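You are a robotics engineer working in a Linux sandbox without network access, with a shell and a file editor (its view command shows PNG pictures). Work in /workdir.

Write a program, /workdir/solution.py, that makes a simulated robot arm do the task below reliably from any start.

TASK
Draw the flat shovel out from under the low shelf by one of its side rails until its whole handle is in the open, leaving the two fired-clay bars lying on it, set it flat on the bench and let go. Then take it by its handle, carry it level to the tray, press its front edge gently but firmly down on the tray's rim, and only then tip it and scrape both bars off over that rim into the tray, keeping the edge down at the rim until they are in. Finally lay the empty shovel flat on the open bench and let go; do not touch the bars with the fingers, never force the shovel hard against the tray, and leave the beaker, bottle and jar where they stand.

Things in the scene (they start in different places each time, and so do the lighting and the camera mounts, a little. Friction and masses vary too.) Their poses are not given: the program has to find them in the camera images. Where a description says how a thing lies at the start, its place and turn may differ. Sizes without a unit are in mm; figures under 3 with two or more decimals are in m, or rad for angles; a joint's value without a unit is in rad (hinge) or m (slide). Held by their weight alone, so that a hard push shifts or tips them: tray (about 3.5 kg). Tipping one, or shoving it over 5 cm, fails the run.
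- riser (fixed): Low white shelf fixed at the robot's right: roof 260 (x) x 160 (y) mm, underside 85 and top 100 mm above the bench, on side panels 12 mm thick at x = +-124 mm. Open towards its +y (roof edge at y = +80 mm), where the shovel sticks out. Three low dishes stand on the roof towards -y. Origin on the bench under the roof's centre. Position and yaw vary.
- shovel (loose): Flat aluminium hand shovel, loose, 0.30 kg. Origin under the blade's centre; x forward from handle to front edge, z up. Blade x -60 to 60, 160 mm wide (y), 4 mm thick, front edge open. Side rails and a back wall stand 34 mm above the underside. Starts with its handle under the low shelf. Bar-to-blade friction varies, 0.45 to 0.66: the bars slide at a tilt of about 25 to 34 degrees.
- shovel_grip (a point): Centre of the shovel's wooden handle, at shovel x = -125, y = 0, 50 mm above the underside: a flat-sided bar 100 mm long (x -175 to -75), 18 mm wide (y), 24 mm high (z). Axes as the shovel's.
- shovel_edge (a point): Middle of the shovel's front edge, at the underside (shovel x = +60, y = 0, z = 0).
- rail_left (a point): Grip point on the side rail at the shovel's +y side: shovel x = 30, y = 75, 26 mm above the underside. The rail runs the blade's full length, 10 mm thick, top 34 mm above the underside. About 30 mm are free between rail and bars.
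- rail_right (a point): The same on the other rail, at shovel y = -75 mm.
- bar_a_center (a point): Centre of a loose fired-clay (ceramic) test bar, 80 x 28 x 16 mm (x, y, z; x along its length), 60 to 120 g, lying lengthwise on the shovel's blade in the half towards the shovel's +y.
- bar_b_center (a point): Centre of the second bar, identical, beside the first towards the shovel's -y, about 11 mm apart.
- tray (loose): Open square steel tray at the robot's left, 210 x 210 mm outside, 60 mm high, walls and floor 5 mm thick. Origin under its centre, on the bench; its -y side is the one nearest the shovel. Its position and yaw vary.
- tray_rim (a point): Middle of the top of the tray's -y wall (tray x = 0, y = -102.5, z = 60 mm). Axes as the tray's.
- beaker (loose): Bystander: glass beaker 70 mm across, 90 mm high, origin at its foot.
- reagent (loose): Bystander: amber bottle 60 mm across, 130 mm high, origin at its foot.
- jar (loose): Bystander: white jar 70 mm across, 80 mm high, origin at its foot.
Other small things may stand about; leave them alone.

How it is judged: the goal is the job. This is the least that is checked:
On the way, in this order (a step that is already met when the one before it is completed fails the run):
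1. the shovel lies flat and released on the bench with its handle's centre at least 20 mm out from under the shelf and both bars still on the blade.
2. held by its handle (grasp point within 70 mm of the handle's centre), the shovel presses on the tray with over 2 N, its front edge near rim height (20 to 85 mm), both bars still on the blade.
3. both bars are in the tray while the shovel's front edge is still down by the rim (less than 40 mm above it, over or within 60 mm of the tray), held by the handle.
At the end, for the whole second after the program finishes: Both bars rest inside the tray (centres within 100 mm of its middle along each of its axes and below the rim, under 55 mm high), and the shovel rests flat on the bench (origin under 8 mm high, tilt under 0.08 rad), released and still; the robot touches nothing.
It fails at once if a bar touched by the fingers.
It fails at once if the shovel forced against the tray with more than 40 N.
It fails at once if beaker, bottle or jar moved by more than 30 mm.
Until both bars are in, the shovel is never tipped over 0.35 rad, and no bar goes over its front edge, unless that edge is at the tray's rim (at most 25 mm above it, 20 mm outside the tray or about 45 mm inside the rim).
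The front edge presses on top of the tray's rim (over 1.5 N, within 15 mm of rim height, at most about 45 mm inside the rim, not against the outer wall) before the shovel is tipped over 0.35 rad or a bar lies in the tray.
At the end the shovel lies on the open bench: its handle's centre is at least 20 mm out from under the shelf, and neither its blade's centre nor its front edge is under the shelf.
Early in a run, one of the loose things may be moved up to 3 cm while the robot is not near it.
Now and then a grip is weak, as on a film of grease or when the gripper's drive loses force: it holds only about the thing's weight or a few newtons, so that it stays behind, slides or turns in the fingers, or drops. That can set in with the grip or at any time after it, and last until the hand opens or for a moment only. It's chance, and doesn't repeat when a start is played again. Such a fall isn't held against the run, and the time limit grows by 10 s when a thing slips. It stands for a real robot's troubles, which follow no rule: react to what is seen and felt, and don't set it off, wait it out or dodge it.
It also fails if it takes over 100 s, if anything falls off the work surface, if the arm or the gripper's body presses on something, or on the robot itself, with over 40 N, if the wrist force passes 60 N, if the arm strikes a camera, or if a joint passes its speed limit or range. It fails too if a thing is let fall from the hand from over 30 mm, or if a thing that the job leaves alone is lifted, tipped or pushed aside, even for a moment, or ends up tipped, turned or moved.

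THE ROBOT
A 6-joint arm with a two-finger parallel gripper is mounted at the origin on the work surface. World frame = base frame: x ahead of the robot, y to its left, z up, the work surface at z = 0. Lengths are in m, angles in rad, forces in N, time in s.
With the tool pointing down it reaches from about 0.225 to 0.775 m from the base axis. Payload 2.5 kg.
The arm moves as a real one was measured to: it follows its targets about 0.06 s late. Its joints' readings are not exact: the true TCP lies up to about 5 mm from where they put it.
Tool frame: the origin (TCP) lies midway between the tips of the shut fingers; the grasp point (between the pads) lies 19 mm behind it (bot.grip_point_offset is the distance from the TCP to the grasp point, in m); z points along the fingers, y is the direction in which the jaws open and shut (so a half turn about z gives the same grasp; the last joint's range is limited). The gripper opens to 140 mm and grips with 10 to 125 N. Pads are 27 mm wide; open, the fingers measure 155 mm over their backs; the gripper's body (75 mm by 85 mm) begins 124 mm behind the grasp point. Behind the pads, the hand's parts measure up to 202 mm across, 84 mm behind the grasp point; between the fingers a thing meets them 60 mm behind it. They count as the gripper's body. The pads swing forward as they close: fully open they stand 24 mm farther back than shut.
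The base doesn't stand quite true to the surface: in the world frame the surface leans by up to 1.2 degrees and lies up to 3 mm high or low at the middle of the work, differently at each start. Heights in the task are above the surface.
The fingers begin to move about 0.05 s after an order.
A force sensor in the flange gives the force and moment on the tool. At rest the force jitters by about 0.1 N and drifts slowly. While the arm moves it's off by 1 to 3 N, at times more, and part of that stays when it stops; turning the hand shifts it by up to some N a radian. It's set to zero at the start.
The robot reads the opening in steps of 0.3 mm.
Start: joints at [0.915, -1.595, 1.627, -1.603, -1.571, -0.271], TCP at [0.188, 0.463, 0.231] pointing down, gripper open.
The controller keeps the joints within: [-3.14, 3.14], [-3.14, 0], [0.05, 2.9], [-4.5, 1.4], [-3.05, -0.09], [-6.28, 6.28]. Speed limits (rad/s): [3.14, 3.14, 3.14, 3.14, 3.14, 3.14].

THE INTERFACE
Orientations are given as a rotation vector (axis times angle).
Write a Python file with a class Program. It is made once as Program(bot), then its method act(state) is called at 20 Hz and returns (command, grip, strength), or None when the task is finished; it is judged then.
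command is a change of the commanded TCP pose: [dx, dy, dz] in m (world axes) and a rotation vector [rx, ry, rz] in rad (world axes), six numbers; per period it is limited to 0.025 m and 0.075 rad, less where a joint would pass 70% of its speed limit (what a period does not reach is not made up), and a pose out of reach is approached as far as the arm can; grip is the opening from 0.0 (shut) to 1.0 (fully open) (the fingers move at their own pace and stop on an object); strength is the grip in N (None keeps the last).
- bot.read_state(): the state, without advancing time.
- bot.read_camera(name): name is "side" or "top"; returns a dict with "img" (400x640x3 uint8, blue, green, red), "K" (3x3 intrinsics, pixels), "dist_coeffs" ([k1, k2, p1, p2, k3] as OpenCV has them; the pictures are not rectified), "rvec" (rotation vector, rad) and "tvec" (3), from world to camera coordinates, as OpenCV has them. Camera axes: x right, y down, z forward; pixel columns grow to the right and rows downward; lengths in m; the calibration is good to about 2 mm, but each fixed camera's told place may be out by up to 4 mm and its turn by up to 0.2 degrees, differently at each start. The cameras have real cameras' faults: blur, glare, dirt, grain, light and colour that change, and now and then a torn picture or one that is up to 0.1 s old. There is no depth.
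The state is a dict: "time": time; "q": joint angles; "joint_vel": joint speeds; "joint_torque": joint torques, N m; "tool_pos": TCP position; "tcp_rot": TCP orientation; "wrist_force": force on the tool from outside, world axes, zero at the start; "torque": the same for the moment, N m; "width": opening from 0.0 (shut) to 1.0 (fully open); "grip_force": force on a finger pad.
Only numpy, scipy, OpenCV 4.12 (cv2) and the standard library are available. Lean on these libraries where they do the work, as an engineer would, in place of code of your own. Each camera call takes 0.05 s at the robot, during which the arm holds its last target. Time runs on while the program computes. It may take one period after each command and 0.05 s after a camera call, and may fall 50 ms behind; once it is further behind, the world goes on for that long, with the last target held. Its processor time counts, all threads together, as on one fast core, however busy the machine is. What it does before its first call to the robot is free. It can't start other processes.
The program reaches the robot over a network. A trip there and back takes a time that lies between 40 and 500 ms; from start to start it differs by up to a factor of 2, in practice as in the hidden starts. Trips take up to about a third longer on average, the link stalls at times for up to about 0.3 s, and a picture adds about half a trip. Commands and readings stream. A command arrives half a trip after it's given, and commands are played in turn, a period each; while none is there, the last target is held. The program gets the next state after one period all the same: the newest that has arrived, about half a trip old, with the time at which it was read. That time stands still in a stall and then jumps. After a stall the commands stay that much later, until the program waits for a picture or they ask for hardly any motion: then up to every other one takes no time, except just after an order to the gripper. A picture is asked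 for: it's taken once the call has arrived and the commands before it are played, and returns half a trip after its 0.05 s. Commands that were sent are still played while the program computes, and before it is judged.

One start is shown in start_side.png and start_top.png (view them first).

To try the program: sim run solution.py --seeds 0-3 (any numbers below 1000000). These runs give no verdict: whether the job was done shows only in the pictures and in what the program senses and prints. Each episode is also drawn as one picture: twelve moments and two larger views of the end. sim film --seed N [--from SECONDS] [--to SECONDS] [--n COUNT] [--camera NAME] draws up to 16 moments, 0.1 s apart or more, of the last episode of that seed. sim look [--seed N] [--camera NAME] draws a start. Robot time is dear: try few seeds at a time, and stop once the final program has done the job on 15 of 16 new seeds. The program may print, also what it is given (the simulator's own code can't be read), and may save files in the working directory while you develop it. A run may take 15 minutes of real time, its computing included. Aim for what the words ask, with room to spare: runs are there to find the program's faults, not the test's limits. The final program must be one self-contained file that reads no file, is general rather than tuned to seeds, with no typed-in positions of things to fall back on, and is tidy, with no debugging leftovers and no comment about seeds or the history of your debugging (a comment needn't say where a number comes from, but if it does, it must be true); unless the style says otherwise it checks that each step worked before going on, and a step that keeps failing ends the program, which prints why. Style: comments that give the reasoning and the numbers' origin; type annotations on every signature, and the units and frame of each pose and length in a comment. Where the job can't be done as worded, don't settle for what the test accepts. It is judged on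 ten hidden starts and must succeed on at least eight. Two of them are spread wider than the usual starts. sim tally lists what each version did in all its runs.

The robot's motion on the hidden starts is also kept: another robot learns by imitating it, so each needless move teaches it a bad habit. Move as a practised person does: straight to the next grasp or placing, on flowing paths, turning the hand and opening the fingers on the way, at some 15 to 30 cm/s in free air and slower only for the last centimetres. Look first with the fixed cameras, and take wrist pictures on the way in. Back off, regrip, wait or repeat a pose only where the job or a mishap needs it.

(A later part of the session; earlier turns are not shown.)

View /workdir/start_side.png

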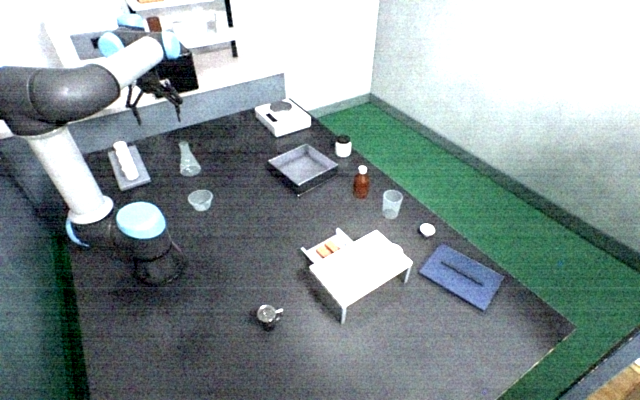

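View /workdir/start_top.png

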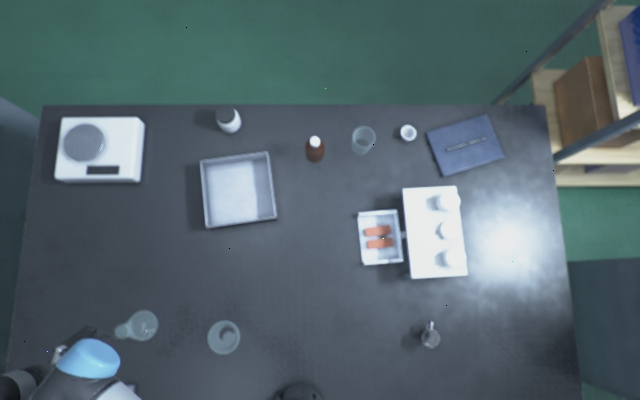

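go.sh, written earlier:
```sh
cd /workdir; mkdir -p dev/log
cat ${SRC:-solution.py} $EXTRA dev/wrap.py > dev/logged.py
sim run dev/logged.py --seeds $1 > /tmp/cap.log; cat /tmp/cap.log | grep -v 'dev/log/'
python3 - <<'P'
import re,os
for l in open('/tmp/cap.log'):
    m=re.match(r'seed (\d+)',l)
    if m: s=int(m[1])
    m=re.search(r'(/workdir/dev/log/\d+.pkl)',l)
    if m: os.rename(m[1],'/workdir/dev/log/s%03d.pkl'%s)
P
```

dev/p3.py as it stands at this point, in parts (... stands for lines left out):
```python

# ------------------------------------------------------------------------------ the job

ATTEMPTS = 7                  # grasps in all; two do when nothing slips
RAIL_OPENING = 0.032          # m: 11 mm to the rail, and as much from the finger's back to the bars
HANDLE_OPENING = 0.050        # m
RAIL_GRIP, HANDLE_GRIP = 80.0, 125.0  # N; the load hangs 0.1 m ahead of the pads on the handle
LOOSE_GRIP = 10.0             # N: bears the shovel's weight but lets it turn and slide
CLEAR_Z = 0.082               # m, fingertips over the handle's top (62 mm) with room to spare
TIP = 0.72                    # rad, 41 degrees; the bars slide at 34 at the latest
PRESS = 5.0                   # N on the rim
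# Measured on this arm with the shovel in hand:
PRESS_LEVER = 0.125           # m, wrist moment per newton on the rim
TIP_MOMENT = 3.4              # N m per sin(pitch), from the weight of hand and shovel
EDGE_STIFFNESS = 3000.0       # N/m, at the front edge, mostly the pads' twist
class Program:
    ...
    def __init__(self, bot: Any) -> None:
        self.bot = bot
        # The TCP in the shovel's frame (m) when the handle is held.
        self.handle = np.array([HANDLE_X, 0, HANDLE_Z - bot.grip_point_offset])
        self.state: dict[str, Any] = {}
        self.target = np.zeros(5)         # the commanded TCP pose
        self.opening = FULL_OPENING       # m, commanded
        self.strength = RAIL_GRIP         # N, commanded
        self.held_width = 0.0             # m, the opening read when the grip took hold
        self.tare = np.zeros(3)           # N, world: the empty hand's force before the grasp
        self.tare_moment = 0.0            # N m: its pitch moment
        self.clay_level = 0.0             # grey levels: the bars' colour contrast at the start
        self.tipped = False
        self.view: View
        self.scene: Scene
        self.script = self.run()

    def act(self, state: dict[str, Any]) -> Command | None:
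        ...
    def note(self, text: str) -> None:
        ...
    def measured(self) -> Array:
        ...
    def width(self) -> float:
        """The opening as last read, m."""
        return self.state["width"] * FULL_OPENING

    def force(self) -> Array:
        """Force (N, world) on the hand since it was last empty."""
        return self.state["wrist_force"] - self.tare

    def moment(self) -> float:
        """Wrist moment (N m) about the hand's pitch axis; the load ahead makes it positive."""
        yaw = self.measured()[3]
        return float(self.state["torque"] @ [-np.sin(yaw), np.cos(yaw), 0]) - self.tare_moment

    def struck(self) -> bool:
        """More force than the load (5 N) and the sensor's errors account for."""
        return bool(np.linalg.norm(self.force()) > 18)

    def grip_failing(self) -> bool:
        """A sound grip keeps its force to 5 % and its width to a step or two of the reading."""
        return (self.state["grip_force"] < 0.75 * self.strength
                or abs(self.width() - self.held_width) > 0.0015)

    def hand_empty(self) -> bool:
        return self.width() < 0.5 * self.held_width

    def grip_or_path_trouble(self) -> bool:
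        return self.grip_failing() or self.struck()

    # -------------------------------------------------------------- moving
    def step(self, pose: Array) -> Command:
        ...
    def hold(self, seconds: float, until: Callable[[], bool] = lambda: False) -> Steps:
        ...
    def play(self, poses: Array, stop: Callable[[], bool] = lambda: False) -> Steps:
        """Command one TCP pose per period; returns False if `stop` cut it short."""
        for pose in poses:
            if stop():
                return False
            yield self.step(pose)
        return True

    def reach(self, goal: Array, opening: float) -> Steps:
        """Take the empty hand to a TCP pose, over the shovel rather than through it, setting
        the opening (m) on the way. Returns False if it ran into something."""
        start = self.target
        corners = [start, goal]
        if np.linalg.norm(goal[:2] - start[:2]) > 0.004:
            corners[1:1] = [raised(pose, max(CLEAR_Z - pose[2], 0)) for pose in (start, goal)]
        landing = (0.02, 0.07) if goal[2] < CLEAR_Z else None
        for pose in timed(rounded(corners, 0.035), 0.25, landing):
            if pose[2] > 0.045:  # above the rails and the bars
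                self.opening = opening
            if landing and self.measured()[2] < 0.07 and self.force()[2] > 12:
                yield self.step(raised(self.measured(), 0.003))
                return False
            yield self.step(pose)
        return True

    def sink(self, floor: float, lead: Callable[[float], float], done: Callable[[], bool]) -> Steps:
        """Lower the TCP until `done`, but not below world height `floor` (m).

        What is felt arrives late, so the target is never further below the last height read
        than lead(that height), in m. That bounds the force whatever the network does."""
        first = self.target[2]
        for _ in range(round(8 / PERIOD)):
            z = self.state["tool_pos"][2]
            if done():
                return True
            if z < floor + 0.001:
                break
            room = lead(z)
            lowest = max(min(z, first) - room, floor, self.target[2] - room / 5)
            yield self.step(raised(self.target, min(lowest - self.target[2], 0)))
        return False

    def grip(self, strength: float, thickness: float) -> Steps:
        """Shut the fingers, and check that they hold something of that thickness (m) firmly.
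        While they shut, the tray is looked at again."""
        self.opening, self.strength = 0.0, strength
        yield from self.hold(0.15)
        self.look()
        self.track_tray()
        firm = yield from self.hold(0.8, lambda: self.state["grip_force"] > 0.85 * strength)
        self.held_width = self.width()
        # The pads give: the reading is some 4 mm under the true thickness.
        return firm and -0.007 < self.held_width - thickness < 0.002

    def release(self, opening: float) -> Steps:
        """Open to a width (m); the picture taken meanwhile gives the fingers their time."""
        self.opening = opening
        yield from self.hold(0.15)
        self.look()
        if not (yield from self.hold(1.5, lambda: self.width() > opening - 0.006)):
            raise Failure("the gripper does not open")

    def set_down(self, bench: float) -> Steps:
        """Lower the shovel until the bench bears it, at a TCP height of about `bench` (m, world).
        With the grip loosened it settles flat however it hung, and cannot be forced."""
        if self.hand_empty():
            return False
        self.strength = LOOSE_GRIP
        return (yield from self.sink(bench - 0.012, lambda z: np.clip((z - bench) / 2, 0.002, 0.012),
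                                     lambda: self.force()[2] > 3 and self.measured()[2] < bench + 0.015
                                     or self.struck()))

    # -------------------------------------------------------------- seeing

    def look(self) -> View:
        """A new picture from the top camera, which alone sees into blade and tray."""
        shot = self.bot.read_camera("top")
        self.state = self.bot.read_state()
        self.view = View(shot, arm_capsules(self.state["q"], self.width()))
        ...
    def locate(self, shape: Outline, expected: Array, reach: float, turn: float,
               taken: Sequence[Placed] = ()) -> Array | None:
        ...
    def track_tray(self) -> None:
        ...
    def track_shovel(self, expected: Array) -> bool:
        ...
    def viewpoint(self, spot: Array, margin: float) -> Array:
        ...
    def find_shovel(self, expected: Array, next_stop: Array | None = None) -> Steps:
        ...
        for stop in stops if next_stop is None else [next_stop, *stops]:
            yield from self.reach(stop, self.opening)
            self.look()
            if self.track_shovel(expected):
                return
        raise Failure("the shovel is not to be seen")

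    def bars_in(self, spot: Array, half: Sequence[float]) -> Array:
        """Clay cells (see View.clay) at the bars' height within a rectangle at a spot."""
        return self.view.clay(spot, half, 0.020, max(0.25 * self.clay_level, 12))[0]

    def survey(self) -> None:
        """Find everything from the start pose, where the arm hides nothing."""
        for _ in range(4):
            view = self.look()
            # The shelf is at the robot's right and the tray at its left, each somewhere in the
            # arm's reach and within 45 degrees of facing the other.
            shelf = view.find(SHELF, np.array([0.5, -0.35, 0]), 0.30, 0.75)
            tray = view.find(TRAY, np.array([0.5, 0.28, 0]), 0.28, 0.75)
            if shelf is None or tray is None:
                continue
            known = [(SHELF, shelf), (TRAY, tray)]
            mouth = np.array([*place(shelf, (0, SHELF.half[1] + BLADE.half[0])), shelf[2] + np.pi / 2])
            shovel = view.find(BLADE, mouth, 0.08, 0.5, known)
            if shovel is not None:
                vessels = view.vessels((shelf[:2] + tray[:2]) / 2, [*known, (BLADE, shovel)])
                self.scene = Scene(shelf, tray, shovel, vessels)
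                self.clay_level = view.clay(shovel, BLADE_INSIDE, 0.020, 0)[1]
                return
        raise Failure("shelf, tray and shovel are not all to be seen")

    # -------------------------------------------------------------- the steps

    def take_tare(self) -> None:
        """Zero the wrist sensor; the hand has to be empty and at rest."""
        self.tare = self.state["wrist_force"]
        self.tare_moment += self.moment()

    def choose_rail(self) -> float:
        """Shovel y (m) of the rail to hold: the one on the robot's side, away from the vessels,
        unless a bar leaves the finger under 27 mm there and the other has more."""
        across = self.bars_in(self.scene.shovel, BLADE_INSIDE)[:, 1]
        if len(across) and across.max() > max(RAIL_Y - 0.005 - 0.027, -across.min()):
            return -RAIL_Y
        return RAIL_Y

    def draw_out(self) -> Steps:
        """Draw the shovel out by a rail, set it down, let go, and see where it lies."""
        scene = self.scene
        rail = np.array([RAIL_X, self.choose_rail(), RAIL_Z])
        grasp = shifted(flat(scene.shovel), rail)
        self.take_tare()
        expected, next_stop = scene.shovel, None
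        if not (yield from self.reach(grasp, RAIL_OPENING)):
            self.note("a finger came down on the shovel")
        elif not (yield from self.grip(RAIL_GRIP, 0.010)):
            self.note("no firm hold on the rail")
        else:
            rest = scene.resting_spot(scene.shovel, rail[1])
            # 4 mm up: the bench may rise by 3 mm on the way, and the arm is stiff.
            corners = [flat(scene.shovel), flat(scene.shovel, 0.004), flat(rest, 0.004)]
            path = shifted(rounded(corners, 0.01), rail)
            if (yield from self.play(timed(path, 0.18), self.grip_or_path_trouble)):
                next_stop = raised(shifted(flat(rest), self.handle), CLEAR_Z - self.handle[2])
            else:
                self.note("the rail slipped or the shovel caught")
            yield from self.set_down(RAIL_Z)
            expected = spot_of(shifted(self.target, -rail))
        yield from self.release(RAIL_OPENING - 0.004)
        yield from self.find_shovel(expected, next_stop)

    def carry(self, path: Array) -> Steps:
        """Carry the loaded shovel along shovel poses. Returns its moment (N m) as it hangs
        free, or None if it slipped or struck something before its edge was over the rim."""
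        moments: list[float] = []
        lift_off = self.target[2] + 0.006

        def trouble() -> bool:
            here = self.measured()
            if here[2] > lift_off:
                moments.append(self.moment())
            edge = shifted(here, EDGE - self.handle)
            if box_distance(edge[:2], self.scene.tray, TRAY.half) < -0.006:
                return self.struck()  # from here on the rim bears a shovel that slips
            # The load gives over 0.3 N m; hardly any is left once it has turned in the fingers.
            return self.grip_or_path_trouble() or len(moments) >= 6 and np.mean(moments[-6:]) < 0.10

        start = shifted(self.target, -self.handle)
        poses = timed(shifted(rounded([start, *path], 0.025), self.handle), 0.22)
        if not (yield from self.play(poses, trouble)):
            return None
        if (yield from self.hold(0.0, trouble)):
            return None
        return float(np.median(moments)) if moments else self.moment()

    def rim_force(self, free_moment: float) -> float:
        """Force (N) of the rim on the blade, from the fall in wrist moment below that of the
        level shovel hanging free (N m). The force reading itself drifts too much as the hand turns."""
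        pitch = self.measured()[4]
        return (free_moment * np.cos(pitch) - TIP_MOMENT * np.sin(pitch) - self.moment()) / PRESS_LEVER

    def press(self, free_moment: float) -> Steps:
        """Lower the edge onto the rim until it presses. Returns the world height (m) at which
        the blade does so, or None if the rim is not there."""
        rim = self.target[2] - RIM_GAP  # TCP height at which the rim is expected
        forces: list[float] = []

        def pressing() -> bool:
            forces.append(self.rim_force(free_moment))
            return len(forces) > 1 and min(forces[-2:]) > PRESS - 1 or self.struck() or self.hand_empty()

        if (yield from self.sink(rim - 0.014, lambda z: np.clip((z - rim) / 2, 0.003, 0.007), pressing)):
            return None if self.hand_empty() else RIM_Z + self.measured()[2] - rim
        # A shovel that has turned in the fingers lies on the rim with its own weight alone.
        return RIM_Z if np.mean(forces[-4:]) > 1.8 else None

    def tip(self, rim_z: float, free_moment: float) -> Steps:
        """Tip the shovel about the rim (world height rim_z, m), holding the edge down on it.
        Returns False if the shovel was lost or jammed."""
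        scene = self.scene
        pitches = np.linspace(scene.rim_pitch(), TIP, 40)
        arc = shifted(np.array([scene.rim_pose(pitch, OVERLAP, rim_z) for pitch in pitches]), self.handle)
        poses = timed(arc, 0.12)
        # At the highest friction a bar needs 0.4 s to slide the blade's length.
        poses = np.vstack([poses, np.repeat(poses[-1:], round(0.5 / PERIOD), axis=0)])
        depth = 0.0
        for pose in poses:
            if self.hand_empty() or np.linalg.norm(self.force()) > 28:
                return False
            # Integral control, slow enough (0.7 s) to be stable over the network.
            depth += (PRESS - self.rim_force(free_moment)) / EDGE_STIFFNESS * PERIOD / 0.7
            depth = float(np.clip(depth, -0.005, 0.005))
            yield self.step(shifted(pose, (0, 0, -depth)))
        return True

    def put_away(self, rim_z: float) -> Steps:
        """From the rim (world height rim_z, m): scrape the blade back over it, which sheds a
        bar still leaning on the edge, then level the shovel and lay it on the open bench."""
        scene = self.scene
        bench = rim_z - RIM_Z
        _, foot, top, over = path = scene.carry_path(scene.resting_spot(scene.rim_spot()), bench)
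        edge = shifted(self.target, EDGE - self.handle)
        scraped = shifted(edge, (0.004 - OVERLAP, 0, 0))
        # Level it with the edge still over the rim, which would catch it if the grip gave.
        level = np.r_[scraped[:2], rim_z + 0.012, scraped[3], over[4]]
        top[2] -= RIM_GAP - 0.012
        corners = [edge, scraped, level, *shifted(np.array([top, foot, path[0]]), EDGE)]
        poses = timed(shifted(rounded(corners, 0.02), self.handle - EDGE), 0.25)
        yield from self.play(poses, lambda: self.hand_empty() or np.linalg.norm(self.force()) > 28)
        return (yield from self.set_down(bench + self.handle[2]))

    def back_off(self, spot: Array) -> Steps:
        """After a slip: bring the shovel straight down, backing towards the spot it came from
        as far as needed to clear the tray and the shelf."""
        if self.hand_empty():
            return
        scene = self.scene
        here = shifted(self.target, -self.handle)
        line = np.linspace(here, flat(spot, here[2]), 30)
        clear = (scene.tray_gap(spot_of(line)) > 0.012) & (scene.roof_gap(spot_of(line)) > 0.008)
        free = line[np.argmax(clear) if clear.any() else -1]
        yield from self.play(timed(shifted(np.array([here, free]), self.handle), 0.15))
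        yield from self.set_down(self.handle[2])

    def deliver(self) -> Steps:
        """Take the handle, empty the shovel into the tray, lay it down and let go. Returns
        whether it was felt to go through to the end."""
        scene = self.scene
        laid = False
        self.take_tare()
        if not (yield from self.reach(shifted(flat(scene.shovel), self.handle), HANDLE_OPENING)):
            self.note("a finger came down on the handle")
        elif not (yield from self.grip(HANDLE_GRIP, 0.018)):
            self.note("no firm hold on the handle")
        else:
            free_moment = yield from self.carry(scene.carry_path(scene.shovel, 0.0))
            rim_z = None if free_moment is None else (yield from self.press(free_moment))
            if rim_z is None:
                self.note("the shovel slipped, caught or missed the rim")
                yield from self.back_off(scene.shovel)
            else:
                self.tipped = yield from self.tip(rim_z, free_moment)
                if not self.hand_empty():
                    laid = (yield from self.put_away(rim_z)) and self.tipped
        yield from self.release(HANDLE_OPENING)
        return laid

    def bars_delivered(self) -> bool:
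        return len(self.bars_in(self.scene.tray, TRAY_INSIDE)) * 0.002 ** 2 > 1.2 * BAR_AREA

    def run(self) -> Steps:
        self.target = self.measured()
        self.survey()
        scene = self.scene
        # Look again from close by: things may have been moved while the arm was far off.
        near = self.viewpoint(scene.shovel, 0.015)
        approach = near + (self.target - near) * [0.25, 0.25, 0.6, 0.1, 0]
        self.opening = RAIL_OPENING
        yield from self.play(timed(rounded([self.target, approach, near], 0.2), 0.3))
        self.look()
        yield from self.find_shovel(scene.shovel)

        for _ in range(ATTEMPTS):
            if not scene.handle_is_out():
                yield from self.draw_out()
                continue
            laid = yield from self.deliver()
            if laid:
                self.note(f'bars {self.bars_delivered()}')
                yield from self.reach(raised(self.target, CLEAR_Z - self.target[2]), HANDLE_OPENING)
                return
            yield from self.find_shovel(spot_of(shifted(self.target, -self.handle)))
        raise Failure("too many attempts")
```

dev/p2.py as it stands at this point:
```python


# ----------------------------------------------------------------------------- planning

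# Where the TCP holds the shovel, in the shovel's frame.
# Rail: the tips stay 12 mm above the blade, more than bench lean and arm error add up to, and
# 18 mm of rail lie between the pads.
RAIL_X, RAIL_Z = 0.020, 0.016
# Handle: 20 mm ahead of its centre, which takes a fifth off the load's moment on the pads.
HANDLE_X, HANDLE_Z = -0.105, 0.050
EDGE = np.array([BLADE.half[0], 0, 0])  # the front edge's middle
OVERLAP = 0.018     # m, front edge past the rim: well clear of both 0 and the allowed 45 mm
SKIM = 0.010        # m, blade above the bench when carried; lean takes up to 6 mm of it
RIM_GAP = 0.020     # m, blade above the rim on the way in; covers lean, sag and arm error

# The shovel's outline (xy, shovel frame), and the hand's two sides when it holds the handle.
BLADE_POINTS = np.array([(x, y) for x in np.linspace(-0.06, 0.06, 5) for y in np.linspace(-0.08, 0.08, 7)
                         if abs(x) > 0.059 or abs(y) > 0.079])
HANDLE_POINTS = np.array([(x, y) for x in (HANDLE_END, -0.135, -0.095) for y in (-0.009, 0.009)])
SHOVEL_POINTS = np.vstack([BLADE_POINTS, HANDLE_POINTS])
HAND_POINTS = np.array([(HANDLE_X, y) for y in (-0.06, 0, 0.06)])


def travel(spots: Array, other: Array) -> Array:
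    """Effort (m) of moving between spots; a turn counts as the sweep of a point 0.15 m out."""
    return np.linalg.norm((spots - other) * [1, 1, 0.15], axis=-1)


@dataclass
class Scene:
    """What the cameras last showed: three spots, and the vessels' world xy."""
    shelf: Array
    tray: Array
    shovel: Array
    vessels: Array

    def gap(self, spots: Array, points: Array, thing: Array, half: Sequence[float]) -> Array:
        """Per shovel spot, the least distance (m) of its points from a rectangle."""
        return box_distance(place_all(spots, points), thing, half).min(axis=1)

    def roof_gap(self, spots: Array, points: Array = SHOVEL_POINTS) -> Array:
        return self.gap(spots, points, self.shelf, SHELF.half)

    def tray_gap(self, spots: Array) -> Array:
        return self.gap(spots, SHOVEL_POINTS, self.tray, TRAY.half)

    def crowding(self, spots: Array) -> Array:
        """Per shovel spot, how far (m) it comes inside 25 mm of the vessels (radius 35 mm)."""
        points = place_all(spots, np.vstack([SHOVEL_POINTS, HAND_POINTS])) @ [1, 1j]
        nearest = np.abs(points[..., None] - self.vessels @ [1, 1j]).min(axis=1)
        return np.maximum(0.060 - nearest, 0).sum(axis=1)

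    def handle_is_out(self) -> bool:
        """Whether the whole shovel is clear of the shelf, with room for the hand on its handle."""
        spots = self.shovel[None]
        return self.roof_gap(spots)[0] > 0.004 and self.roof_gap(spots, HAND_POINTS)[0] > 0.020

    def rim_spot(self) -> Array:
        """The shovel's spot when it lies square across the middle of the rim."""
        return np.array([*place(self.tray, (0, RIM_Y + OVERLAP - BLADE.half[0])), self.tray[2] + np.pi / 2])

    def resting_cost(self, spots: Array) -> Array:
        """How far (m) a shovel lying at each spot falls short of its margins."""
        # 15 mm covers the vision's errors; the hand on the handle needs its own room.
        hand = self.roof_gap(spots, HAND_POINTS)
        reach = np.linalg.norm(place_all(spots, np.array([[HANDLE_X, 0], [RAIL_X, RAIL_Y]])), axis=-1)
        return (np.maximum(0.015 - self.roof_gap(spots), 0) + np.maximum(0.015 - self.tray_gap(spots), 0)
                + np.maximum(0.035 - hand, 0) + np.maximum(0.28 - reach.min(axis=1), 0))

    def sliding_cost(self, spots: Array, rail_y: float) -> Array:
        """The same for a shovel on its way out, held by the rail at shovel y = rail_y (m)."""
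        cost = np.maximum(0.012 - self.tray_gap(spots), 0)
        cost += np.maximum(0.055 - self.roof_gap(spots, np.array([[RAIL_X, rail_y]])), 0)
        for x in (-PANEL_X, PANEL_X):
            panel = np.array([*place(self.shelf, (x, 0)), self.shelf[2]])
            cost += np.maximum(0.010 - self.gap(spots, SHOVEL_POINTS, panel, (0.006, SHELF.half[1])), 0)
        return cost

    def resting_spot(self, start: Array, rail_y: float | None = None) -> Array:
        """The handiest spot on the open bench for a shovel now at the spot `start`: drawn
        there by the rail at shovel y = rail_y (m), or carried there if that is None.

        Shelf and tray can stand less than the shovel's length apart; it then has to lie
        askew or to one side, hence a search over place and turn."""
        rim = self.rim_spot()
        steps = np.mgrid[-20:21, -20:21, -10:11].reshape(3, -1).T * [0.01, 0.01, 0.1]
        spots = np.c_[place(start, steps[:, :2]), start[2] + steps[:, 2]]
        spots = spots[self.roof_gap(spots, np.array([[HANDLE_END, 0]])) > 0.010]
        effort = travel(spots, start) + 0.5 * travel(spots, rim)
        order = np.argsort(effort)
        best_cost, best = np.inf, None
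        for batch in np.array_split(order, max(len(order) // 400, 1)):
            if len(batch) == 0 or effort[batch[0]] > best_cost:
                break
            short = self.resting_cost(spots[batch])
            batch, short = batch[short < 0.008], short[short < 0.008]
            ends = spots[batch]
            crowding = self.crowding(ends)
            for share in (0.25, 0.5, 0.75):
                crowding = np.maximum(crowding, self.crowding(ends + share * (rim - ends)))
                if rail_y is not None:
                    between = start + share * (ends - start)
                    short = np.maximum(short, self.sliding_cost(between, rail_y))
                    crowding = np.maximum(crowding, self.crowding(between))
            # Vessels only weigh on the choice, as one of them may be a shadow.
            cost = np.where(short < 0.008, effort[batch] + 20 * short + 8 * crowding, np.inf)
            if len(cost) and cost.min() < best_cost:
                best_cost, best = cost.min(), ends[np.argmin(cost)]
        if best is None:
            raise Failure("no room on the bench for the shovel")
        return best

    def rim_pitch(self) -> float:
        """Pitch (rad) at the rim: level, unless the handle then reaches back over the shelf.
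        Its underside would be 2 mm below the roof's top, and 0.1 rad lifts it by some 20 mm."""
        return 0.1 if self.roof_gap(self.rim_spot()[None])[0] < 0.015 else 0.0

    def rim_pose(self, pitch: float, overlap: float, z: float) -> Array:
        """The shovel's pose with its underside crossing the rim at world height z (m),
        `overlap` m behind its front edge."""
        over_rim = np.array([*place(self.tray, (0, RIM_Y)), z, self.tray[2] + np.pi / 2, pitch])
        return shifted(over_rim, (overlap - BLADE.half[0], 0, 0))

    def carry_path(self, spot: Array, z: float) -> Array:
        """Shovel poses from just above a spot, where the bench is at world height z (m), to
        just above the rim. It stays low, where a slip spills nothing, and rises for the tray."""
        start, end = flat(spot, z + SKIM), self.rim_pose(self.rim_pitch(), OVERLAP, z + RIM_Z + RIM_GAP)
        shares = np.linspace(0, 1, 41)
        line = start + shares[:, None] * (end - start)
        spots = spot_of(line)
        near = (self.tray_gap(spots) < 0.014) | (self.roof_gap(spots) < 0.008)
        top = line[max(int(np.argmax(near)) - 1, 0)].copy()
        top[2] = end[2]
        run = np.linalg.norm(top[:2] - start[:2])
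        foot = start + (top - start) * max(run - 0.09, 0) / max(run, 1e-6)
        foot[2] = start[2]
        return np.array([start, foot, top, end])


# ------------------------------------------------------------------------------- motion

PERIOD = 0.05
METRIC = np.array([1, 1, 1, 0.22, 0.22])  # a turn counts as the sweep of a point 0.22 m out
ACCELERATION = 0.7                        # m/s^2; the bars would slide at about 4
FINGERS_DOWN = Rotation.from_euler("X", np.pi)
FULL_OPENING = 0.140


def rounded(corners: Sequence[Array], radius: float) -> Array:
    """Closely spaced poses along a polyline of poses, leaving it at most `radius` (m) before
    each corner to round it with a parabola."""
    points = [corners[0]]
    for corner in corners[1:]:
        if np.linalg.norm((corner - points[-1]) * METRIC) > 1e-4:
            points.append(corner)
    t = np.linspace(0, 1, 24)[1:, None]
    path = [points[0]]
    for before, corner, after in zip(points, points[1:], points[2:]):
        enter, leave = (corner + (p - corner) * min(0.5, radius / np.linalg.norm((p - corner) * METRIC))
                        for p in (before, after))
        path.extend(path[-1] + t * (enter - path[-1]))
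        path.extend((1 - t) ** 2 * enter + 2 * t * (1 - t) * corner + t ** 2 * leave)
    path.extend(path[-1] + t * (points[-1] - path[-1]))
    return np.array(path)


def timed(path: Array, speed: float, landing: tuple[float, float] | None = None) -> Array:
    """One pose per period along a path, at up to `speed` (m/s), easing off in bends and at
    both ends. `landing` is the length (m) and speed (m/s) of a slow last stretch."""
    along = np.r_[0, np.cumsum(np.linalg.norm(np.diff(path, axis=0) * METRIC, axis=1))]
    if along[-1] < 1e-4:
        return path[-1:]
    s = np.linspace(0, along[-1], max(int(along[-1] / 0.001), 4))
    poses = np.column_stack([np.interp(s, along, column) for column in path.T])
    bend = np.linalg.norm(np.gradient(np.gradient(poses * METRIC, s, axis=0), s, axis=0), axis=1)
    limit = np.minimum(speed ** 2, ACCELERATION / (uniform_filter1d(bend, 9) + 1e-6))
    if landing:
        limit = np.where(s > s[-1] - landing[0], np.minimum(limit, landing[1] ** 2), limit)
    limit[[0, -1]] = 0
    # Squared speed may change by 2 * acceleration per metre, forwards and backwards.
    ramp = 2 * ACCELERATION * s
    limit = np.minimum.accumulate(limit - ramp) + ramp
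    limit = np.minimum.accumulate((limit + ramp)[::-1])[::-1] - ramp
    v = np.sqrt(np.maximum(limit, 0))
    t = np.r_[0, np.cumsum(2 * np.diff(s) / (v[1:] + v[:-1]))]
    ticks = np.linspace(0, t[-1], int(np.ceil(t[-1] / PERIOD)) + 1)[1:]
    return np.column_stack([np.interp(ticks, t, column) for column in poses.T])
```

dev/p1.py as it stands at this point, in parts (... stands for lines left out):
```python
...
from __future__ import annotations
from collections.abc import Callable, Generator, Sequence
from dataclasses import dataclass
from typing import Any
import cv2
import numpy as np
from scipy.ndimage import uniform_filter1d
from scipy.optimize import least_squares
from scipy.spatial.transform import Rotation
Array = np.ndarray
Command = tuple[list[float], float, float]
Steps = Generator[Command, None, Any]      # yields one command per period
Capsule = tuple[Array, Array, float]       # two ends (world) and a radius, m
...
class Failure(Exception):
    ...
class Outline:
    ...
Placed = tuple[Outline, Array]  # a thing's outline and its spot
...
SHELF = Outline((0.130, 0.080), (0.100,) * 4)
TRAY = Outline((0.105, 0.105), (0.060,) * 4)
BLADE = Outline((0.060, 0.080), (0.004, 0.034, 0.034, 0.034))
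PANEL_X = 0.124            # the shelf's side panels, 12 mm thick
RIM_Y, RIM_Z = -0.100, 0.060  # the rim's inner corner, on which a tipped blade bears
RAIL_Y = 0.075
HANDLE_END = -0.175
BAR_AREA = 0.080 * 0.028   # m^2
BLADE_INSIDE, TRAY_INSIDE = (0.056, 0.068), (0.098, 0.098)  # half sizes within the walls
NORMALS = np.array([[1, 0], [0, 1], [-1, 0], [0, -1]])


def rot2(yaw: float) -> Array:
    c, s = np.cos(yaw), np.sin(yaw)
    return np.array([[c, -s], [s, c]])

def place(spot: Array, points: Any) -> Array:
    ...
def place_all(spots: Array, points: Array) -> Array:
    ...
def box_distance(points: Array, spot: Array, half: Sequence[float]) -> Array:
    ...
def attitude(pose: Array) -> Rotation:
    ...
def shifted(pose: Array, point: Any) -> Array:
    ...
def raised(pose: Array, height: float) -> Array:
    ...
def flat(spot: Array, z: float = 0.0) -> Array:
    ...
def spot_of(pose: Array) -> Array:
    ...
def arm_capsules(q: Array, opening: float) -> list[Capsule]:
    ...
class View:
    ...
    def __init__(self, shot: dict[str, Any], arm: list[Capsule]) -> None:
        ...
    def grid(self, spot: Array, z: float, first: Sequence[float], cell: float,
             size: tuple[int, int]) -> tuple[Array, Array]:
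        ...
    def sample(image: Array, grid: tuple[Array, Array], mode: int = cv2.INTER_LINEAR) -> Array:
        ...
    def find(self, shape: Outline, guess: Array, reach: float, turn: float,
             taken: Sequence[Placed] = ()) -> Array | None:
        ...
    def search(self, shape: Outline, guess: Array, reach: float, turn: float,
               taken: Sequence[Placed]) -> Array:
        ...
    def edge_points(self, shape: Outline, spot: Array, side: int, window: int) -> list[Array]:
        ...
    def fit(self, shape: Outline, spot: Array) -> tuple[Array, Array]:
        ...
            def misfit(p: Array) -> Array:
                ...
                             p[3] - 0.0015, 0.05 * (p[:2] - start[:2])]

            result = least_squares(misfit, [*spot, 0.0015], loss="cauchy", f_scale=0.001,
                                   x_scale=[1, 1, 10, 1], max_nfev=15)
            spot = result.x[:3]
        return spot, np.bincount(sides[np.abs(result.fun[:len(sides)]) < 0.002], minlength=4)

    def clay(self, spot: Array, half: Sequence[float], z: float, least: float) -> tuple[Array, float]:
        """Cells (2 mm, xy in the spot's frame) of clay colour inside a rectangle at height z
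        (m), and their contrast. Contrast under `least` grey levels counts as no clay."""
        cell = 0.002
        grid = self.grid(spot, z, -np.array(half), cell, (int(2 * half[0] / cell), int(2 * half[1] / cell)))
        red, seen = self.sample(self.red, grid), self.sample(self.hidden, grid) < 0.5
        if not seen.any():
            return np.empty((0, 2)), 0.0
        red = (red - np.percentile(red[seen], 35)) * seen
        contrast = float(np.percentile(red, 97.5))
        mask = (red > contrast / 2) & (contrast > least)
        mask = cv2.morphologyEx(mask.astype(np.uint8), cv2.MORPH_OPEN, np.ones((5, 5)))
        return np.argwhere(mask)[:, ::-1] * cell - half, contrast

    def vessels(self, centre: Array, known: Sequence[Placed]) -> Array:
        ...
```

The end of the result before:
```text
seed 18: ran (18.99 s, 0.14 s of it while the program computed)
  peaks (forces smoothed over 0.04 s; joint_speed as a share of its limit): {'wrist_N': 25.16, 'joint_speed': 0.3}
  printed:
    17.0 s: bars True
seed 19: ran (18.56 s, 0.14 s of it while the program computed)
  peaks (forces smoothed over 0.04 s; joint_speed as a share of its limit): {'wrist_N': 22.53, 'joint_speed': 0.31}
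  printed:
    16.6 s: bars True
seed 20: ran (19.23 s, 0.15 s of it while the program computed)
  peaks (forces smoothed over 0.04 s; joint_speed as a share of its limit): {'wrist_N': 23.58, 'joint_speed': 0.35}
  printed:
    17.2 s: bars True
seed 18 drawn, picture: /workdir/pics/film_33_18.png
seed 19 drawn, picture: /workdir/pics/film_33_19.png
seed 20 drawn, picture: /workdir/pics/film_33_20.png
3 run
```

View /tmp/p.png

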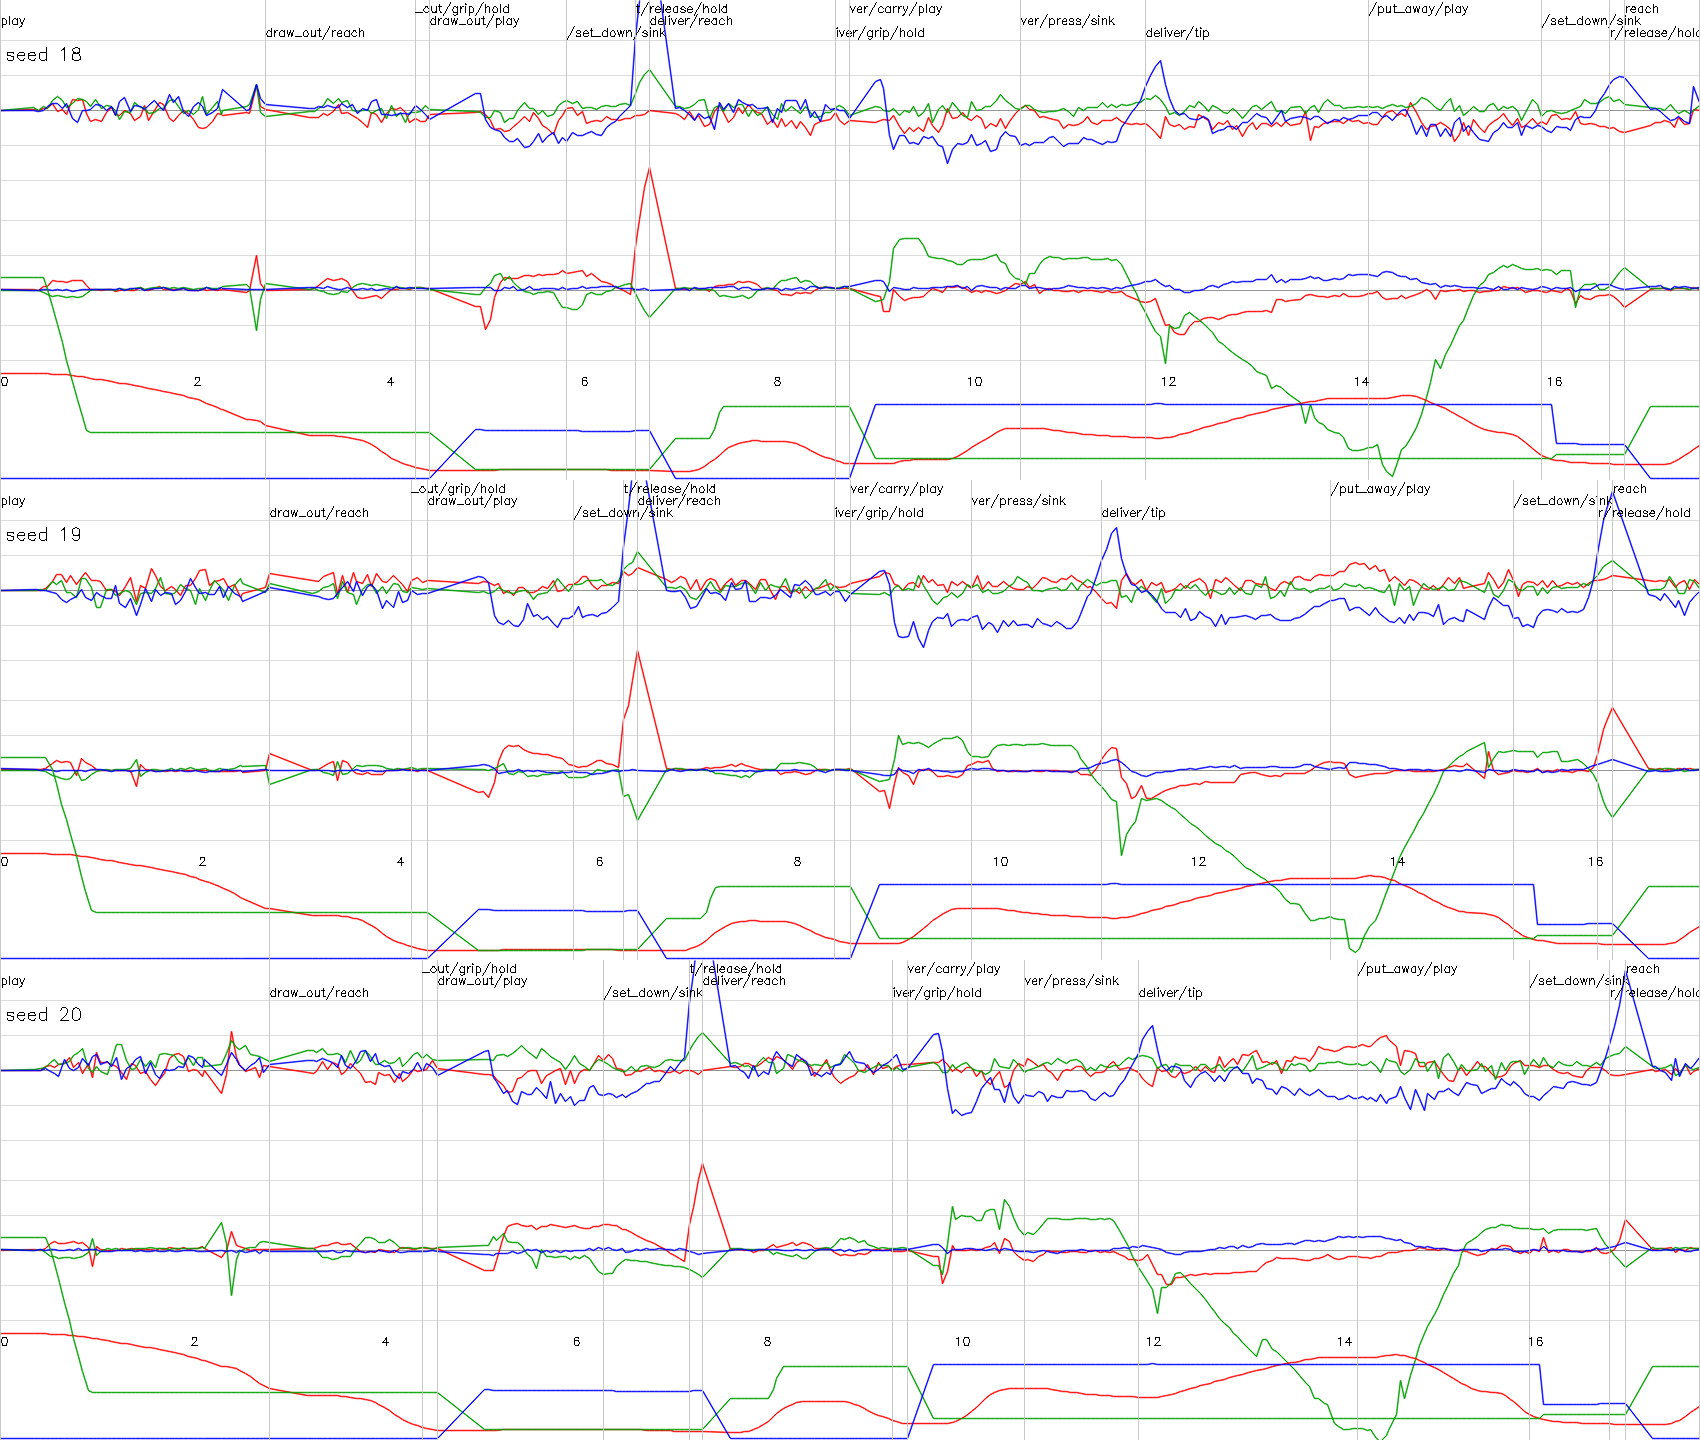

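```bash
cd /workdir; sim film --seed 19 --from 9 --to 16.5 --n 16 --camera side
```

```bash
cd /workdir; python3 - <<'E'
s=open('dev/p3.py').read()
def rep(a,b):
    global s
    assert s.count(a)==1,a
    s=s.replace(a,b)
def between(a,b,new):
    global s
    i=s.index(a);j=s.index(b,i) if b else len(s)
    s=s[:i]+new+s[j:]
rep('''LOOSE_GRIP = 10.0             # N: bears the shovel's weight but lets it turn and slide
''','''RAIL_WIDTH, HANDLE_WIDTH = 0.010, 0.018  # m, between the pads
''')
rep('''        self.tipped = False
''','''        self.tipped = False               # the shovel has been tipped all the way on the rim
        self.emptied = False              # and a picture has borne that out
''')
between("    def moment(self)","    def struck",'''    def moment(self) -> float:
        """Wrist moment (N m) about the hand's pitch axis, less the part that comes of pitching
        it. A load ahead of the hand makes it positive."""
        yaw, pitch = self.measured()[3:]
        reading = float(self.state["torque"] @ [-np.sin(yaw), np.cos(yaw), 0])
        return reading + TIP_MOMENT * np.sin(pitch) - self.tare_moment

    def rim_force(self, free_moment: float) -> float:
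        """Force (N) of the rim on the blade, from the fall in moment below that of the shovel
        hanging free (N m). The force reading itself drifts too much as the hand turns."""
        return (free_moment * np.cos(self.measured()[4]) - self.moment()) / PRESS_LEVER

''')
between("    def rim_force(self, free_moment: float) -> float:\n        \"\"\"Force (N) of the rim on the blade, from the fall in wrist","    def press","")
rep('''        return self.width() < 0.5 * self.held_width
''','''        return self.width() < 0.5 * self.held_width

    def lost_or_jammed(self) -> bool:
        """The check at the rim, where some force is meant to be; the tray's limit is 40 N."""
        return self.hand_empty() or bool(np.linalg.norm(self.force()) > 28)
''')
between("    def reach(self","    def grip(self",'''    def reach(self, goal: Array, opening: float) -> Steps:
        """Take the empty hand to a TCP pose, over the shovel rather than through it, setting
        the opening (m) and zeroing the wrist sensor on the way. False if it hit something."""
        corners = [self.target, goal]
        if np.linalg.norm(goal[:2] - self.target[:2]) > 0.004:
            corners[1:1] = [raised(pose, max(CLEAR_Z - pose[2], 0)) for pose in corners]
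        landing = (0.02, 0.07) if goal[2] < CLEAR_Z - 0.01 else None
        readings = []
        for pose in timed(rounded(corners, 0.035), 0.25, landing):
            if pose[2] > 0.045:  # the tips are above the rails and the bars
                self.opening = opening
            if landing and self.measured()[2] < 0.07 and self.force()[2] > 12:
                yield self.step(raised(self.measured(), 0.003))
                return False
            readings.append([*self.force(), self.moment()])
            yield self.step(pose)
        if len(readings) > 10:  # speeding up and slowing down cancel out over a whole move
            offset = np.median(readings, axis=0)
            self.tare = self.tare + offset[:3]
            self.tare_moment += offset[3]
        return True

    def sink(self, floor: float, lead: Callable[[float], float], done: Callable[[], bool]) -> Steps:
        """Lower the TCP until two readings running are `done` (then True), or to the world
        height `floor` (m).

        What is felt arrives late, so the target is never further below the last height read
        than lead(that height), in m. That bounds the force whatever the network does."""
        first, since = self.target[2], np.inf
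        for _ in range(round(8 / PERIOD)):
            z, now = self.state["tool_pos"][2], self.state["time"]
            since = min(since, now) if done() else np.inf
            if now > since:
                return True
            if z < floor + 0.001:
                break
            # A fifth of the lead per period is about the pace that the round trip allows.
            lowest = max(min(z, first) - lead(z), floor, self.target[2] - lead(z) / 5)
            yield self.step(raised(self.target, min(lowest - self.target[2], 0)))
        return False

''')
between("    def set_down(self","    # -------------------------------------------------------------- seeing",'''    def set_down(self, bench: float, askew: bool = False) -> Steps:
        """Lower the shovel until the bench bears it, expected at the TCP height `bench` (m,
        world); returns whether that was felt. If it may hang `askew` from the handle, the pads
        first ease off until they barely touch, so that it can turn flat."""
        if askew:
            self.opening = HANDLE_WIDTH - 0.001
        # The arm gives 1 mm per 20 N, hence the short lead near the bench.
        down = yield from self.sink(
            min(bench, self.handle[2]) - 0.014, lambda z: np.clip((z - bench) / 2, 0.0014, 0.012),
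            lambda: self.force()[2] > 2 and self.measured()[2] < bench + 0.012
            or self.struck() or self.hand_empty())
        if down:
            yield self.step(raised(self.target, self.measured()[2] - self.target[2]))
        return down and not self.hand_empty()

''')
between("    def bars_in(self","    def survey",'''    def bars_in(self, spot: Array, half: Sequence[float]) -> Array:
        """Clay cells (see View.clay) at the bars' height in a rectangle (half sizes, m) at a spot."""
        return self.view.clay(spot, half, BAR_TOP, max(0.2 * self.clay_level, 10))[0]

    def count_bars(self, spot: Array, half: Sequence[float]) -> float:
        """The same as a number of bars; blur makes two of them count 1.4 to 2.2."""
        return len(self.bars_in(spot, half)) * CLAY_CELL ** 2 / BAR_AREA

    def blade_plainly_bare(self) -> bool:
        """No bars, although the blade is in view and the light is good enough to show them."""
        return (self.clay_level > 40 and self.view.share_seen(self.scene.shovel, BLADE_INSIDE) > 0.7
                and self.count_bars(self.scene.shovel, BLADE_INSIDE) < 0.1)

''')
rep("BLADE_INSIDE, 0.020, 0)","BLADE_INSIDE, BAR_TOP, 0)")
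between("    def take_tare","    def choose_rail","")
s=s.replace("        self.take_tare()\n","").replace("RAIL_GRIP, 0.010","RAIL_GRIP, RAIL_WIDTH")
between("    def carry(self",None,'''    def carry(self, path: Array) -> Steps:
        """Carry the shovel along shovel poses to the rim. Returns its moment (N m) as it hangs
        free, or None if it slipped or struck something before its edge was over the rim."""
        moments: list[float] = []
        lift_off = self.target[2] + 0.006

        def trouble() -> bool:
            here = self.measured()
            if here[2] > lift_off:
                moments.append(self.moment())
            edge = shifted(here, EDGE - self.handle)
            if box_distance(edge[:2], self.scene.tray, TRAY.half) < -0.006:
                return self.struck()  # from here on the rim bears a shovel that slips
            # The load gives over 0.3 N m; hardly any is left once it has turned in the fingers.
            return self.grip_or_path_trouble() or len(moments) >= 6 and np.mean(moments[-6:]) < 0.10

        corners = [shifted(self.target, -self.handle), *path]
        poses = timed(shifted(rounded(corners, 0.025), self.handle), 0.22)
        if not (yield from self.play(poses, trouble)):
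            return None
        return float(np.median(moments or [self.moment()]))

    def press(self, free_moment: float) -> Steps:
        """Lower the edge onto the rim until it presses (free_moment: N m, see rim_force).
        Returns the rim's world height (m) as the hand finds it, or None if it does not."""
        rim = self.target[2] - RIM_GAP  # the TCP height at which the rim is expected
        felt = yield from self.sink(
            rim - 0.014, lambda z: np.clip((z - rim) / 2, 0.003, 0.007),
            lambda: self.rim_force(free_moment) > PRESS - 1 or self.lost_or_jammed())
        if self.lost_or_jammed():
            return None
        if felt:
            return RIM_Z + self.measured()[2] - rim
        # A shovel that turns in the fingers bears on the rim with its own weight alone.
        return RIM_Z if self.rim_force(free_moment) > 1.8 else None

    def tip(self, rim_z: float, free_moment: float) -> Steps:
        """Tip the shovel about the rim (world height rim_z, m), holding the edge down on it
        (free_moment: N m, see rim_force). Returns False if the shovel was lost or jammed."""
        scene = self.scene
        arc = [scene.rim_pose(pitch, rim_z) for pitch in np.linspace(scene.rim_pitch(), TIP, 40)]
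        poses = timed(shifted(np.array(arc), self.handle), 0.12)
        # At the highest friction a bar needs 0.4 s to slide the blade's length.
        poses = np.vstack([poses, np.repeat(poses[-1:], round(0.5 / PERIOD), axis=0)])
        depth = 0.0
        for pose in poses:
            if self.lost_or_jammed():
                return False
            # Integral control, slow enough (0.7 s) to be stable over the network.
            depth += (PRESS - self.rim_force(free_moment)) / EDGE_STIFFNESS * PERIOD / 0.7
            depth = float(np.clip(depth, -0.005, 0.005))
            yield self.step(shifted(pose, (0, 0, -depth)))
        return True

    def put_away(self, rim_z: float) -> Steps:
        """From the rim (world height rim_z, m): scrape the blade back over it, which sheds a
        bar still leaning on the edge, then level the shovel and lay it on the open bench.
        Returns whether it got there without slipping."""
        scene = self.scene
        bench = rim_z - RIM_Z
        rest, foot, top, over = scene.carry_path(scene.resting_spot(scene.rim_spot()), bench)
        edge = shifted(self.target, EDGE - self.handle)
        scraped = shifted(edge, (0.004 - OVERLAP, 0, 0))
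        # It is levelled with the edge still over the rim, which catches it should the grip give.
        level = np.r_[scraped[:2], rim_z + 0.012, scraped[3], over[4]]
        corners = [edge, scraped, level, *shifted(np.array([top, foot, rest]), EDGE)]
        slipped = abs(bench) > 0.012  # more than lean and arm error explain

        def lost() -> bool:
            nonlocal slipped
            slipped = slipped or self.grip_failing()
            return self.lost_or_jammed()

        poses = timed(shifted(rounded(corners, 0.02), self.handle - EDGE), 0.25)
        if not (yield from self.play(poses, lost)):
            yield from self.back_off(spot_of(rest))
            return False
        down = yield from self.set_down(self.handle[2] + (0 if slipped else bench), slipped)
        return down and not slipped

    def back_off(self, spot: Array) -> Steps:
        """After a mishap, put the shovel straight down, first backing towards a free spot as far
        as is needed to clear the tray and the shelf."""
        if self.hand_empty():
            return
        scene = self.scene
        here = shifted(self.target, -self.handle)
        line = np.linspace(flat(spot_of(here), here[2]), flat(spot, here[2]), 30)
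        clear = (scene.tray_gap(spot_of(line)) > 0.012) & (scene.roof_gap(spot_of(line)) > 0.008)
        free = line[np.argmax(clear) if clear.any() else -1]
        yield from self.play(timed(shifted(rounded([here, free], 0), self.handle), 0.15))
        yield from self.set_down(self.handle[2], askew=True)

    def deliver(self) -> Steps:
        """Take the handle, empty the shovel into the tray, lay it down and let go. Returns
        whether all of it felt right."""
        scene = self.scene
        laid = False
        if not (yield from self.reach(shifted(scene.shovel_pose(), self.handle), HANDLE_OPENING)):
            self.note("a finger came down on the handle")
        elif not (yield from self.grip(HANDLE_GRIP, HANDLE_WIDTH)):
            self.note("no firm hold on the handle")
        else:
            path = scene.carry_path(scene.shovel, 0.0)
            free_moment = yield from self.carry(path[-1:] if scene.leaning() else path)
            rim_z = None if free_moment is None else (yield from self.press(free_moment))
            if rim_z is None:
                self.note("the shovel slipped, caught or missed the rim")
                yield from self.back_off(scene.resting_spot(spot_of(shifted(self.target, -self.handle))))
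            else:
                if not self.emptied:
                    self.tipped = yield from self.tip(rim_z, free_moment)
                laid = yield from self.put_away(rim_z)
        yield from self.release(HANDLE_OPENING)
        return laid

    def check_delivery(self, laid: bool) -> Steps:
        """Settle where the bars are, and where the shovel is unless it was felt to be `laid`."""
        scene = self.scene
        scene.shovel = spot_of(shifted(self.target, -self.handle))
        self.emptied = self.emptied or self.count_bars(scene.tray, TRAY_INSIDE) > 1.2
        if self.emptied and laid:
            return
        yield from self.find_shovel(scene.shovel)
        self.track_tray()
        self.emptied = self.emptied or self.count_bars(scene.tray, TRAY_INSIDE) > 1.2
        if self.tipped and not self.emptied and self.count_bars(scene.shovel, BLADE_INSIDE) < 0.4:
            self.note("no bar shows on the blade, but two cannot be made out in the tray")
            self.emptied = True

    def run(self) -> Steps:
        self.target = self.measured()
        self.survey()
        scene = self.scene
        # Look again from close by: things may have been moved while the arm was far off.
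        near = self.viewpoint(scene.shovel, 0.015)
        # The hand keeps its height for most of the way, above whatever stands about.
        approach = near + (self.target - near) * [0.25, 0.25, 0.6, 0.1, 0]
        self.opening = RAIL_OPENING
        yield from self.play(timed(rounded([self.target, approach, near], 0.2), 0.3))
        self.look()
        yield from self.find_shovel(scene.shovel)

        # Each step ends with the hand open and the scene up to date, so after a slip the next
        # one is simply whichever is still to do.
        for _ in range(ATTEMPTS):
            if not scene.leaning() and not scene.handle_is_out():
                yield from self.draw_out()
            elif not self.emptied and self.blade_plainly_bare():
                raise Failure("the bars are off the blade, and the fingers may not fetch them")
            else:
                yield from self.check_delivery((yield from self.deliver()))
            if self.emptied and scene.handle_is_out() and not scene.leaning():
                yield from self.reach(raised(self.target, max(CLEAR_Z - self.target[2], 0)), self.opening)
                self.note("done")
                return
        raise Failure(f"not done after {ATTEMPTS} grasps")
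''')
open('dev/p3.py','w').write(s)

s=open('dev/p2.py').read()
rep("def rim_pose(self, pitch: float, overlap: float, z: float)","def rim_pose(self, pitch: float, z: float)")
rep("`overlap` m behind its front edge.","OVERLAP behind its front edge.")
rep("(overlap - BLADE.half[0], 0, 0)","(OVERLAP - BLADE.half[0], 0, 0)")
rep("self.rim_pitch(), OVERLAP, z","self.rim_pitch(), z")
rep('''    def rim_spot(self)''','''    def leaning(self) -> bool:
        """Whether the shovel has been dropped with its blade on the rim."""
        return self.tray_gap(self.shovel[None])[0] < -0.006

    def shovel_pose(self) -> Array:
        """The pose in which the shovel lies."""
        if not self.leaning():
            return flat(self.shovel)
        # With the blade on the rim and the handle's tail on the bench, its sizes give a pitch
        # of -0.45 rad and put its origin 39 mm up, 12 mm ahead of where its back wall suggests.
        return np.r_[place(self.shovel, (0.012, 0)), 0.039, self.shovel[2], -0.45]

    def rim_spot(self)''')
open('dev/p2.py','w').write(s)

s=open('dev/p1.py').read()
rep("BAR_AREA = 0.080 * 0.028   # m^2","BAR_AREA, BAR_TOP = 0.080 * 0.028, 0.020  # m^2; m above the bench, on the blade or in the tray")
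rep("NORMALS = np","CLAY_CELL = 0.002          # m, the grid on which bars are looked for\nNORMALS = np")
between("    def clay(self","        red, seen =",'''    def patch(self, spot: Array, half: Sequence[float], z: float) -> tuple[Array, Array]:
        """The grid of a rectangle (half sizes, m) at a spot and height z (m)."""
        columns, rows = (int(2 * h / CLAY_CELL) for h in half)
        return self.grid(spot, z, -np.array(half), CLAY_CELL, (columns, rows))

    def share_seen(self, spot: Array, half: Sequence[float]) -> float:
        """The share of such a rectangle that the arm does not hide."""
        return 1 - float(self.sample(self.hidden, self.patch(spot, half, BAR_TOP)).mean())

    def clay(self, spot: Array, half: Sequence[float], least: float) -> tuple[Array, float]:
        """Cells of clay colour in such a rectangle (xy, m, in the spot's frame), and their
        contrast. Contrast under `least` grey levels counts as no clay."""
        grid = self.patch(spot, half, BAR_TOP)
''')
rep("[:, ::-1] * cell - half","[:, ::-1] * CLAY_CELL - half")
rep("def patch(self, spot: Array, half: Sequence[float], z: float)","def patch(self, spot: Array, half: Sequence[float])")
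rep("at a spot and height z (m).\"\"\"\n        columns","at a spot, level with the bars' tops.\"\"\"\n        columns")
rep("self.grid(spot, z, -np.array(half), CLAY_CELL","self.grid(spot, BAR_TOP, -np.array(half), CLAY_CELL")
s=s.replace("self.patch(spot, half, BAR_TOP)","self.patch(spot, half)")
open('dev/p1.py','w').write(s)
s=open('dev/p3.py').read()
rep("half, BAR_TOP, max(","half, max(");rep("BLADE_INSIDE, BAR_TOP, 0)","BLADE_INSIDE, 0)")
open('dev/p3.py','w').write(s)
E
cat dev/p1.py dev/p2.py dev/p3.py > solution.py; bash dev/go.sh 4-11
```

```bash
cd /workdir; ls -t pics | grep part | head -1
```

```text
picture: /workdir/pics/part_1_19.png
```

```text
seed 4: ran (20.14 s, 0.15 s of it while the program computed)
  peaks (forces smoothed over 0.04 s; joint_speed as a share of its limit): {'wrist_N': 18.67, 'joint_speed': 0.3}
  printed:
    18.7 s: done
seed 5: ran (20.65 s, 0.15 s of it while the program computed)
  peaks (forces smoothed over 0.04 s; joint_speed as a share of its limit): {'wrist_N': 23.32, 'joint_speed': 0.32}
  printed:
    5.8 s: no firm hold on the rail
    19.2 s: done
seed 6: ran (19.57 s, 0.17 s of it while the program computed)
  peaks (forces smoothed over 0.04 s; joint_speed as a share of its limit): {'wrist_N': 17.13, 'joint_speed': 0.34}
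  printed:
    18.2 s: done
seed 7: ran (19.77 s, 0.15 s of it while the program computed)
  peaks (forces smoothed over 0.04 s; joint_speed as a share of its limit): {'wrist_N': 15.94, 'joint_speed': 0.35}
  printed:
    18.4 s: done
seed 8: ran (21.02 s, 0.15 s of it while the program computed)
  peaks (forces smoothed over 0.04 s; joint_speed as a share of its limit): {'wrist_N': 24.19, 'joint_speed': 0.37}
  printed:
    19.6 s: done
seed 9: ran (22.78 s, 0.16 s of it while the program computed)
  peaks (forces smoothed over 0.04 s; joint_speed as a share of its limit): {'wrist_N': 25.72, 'joint_speed': 0.4}
  printed:
    21.2 s: done
seed 10: ran (21.22 s, 0.15 s of it while the program computed)
  peaks (forces smoothed over 0.04 s; joint_speed as a share of its limit): {'wrist_N': 22.36, 'joint_speed': 0.33}
  printed:
    19.8 s: done
seed 11: ran (21.05 s, 0.16 s of it while the program computed)
  peaks (forces smoothed over 0.04 s; joint_speed as a share of its limit): {'wrist_N': 17.88, 'joint_speed': 0.33}
  printed:
    19.5 s: done
seed 4 drawn, picture: /workdir/pics/film_41_4.png
seed 5 drawn, picture: /workdir/pics/film_41_5.png
seed 6 drawn, picture: /workdir/pics/film_41_6.png
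seed 7 drawn, picture: /workdir/pics/film_41_7.png
seed 8 drawn, picture: /workdir/pics/film_41_8.png
seed 9 drawn, picture: /workdir/pics/film_41_9.png
seed 10 drawn, picture: /workdir/pics/film_41_10.png
seed 11 drawn, picture: /workdir/pics/film_41_11.png
8 run
```

```text
part_1_19.png
```

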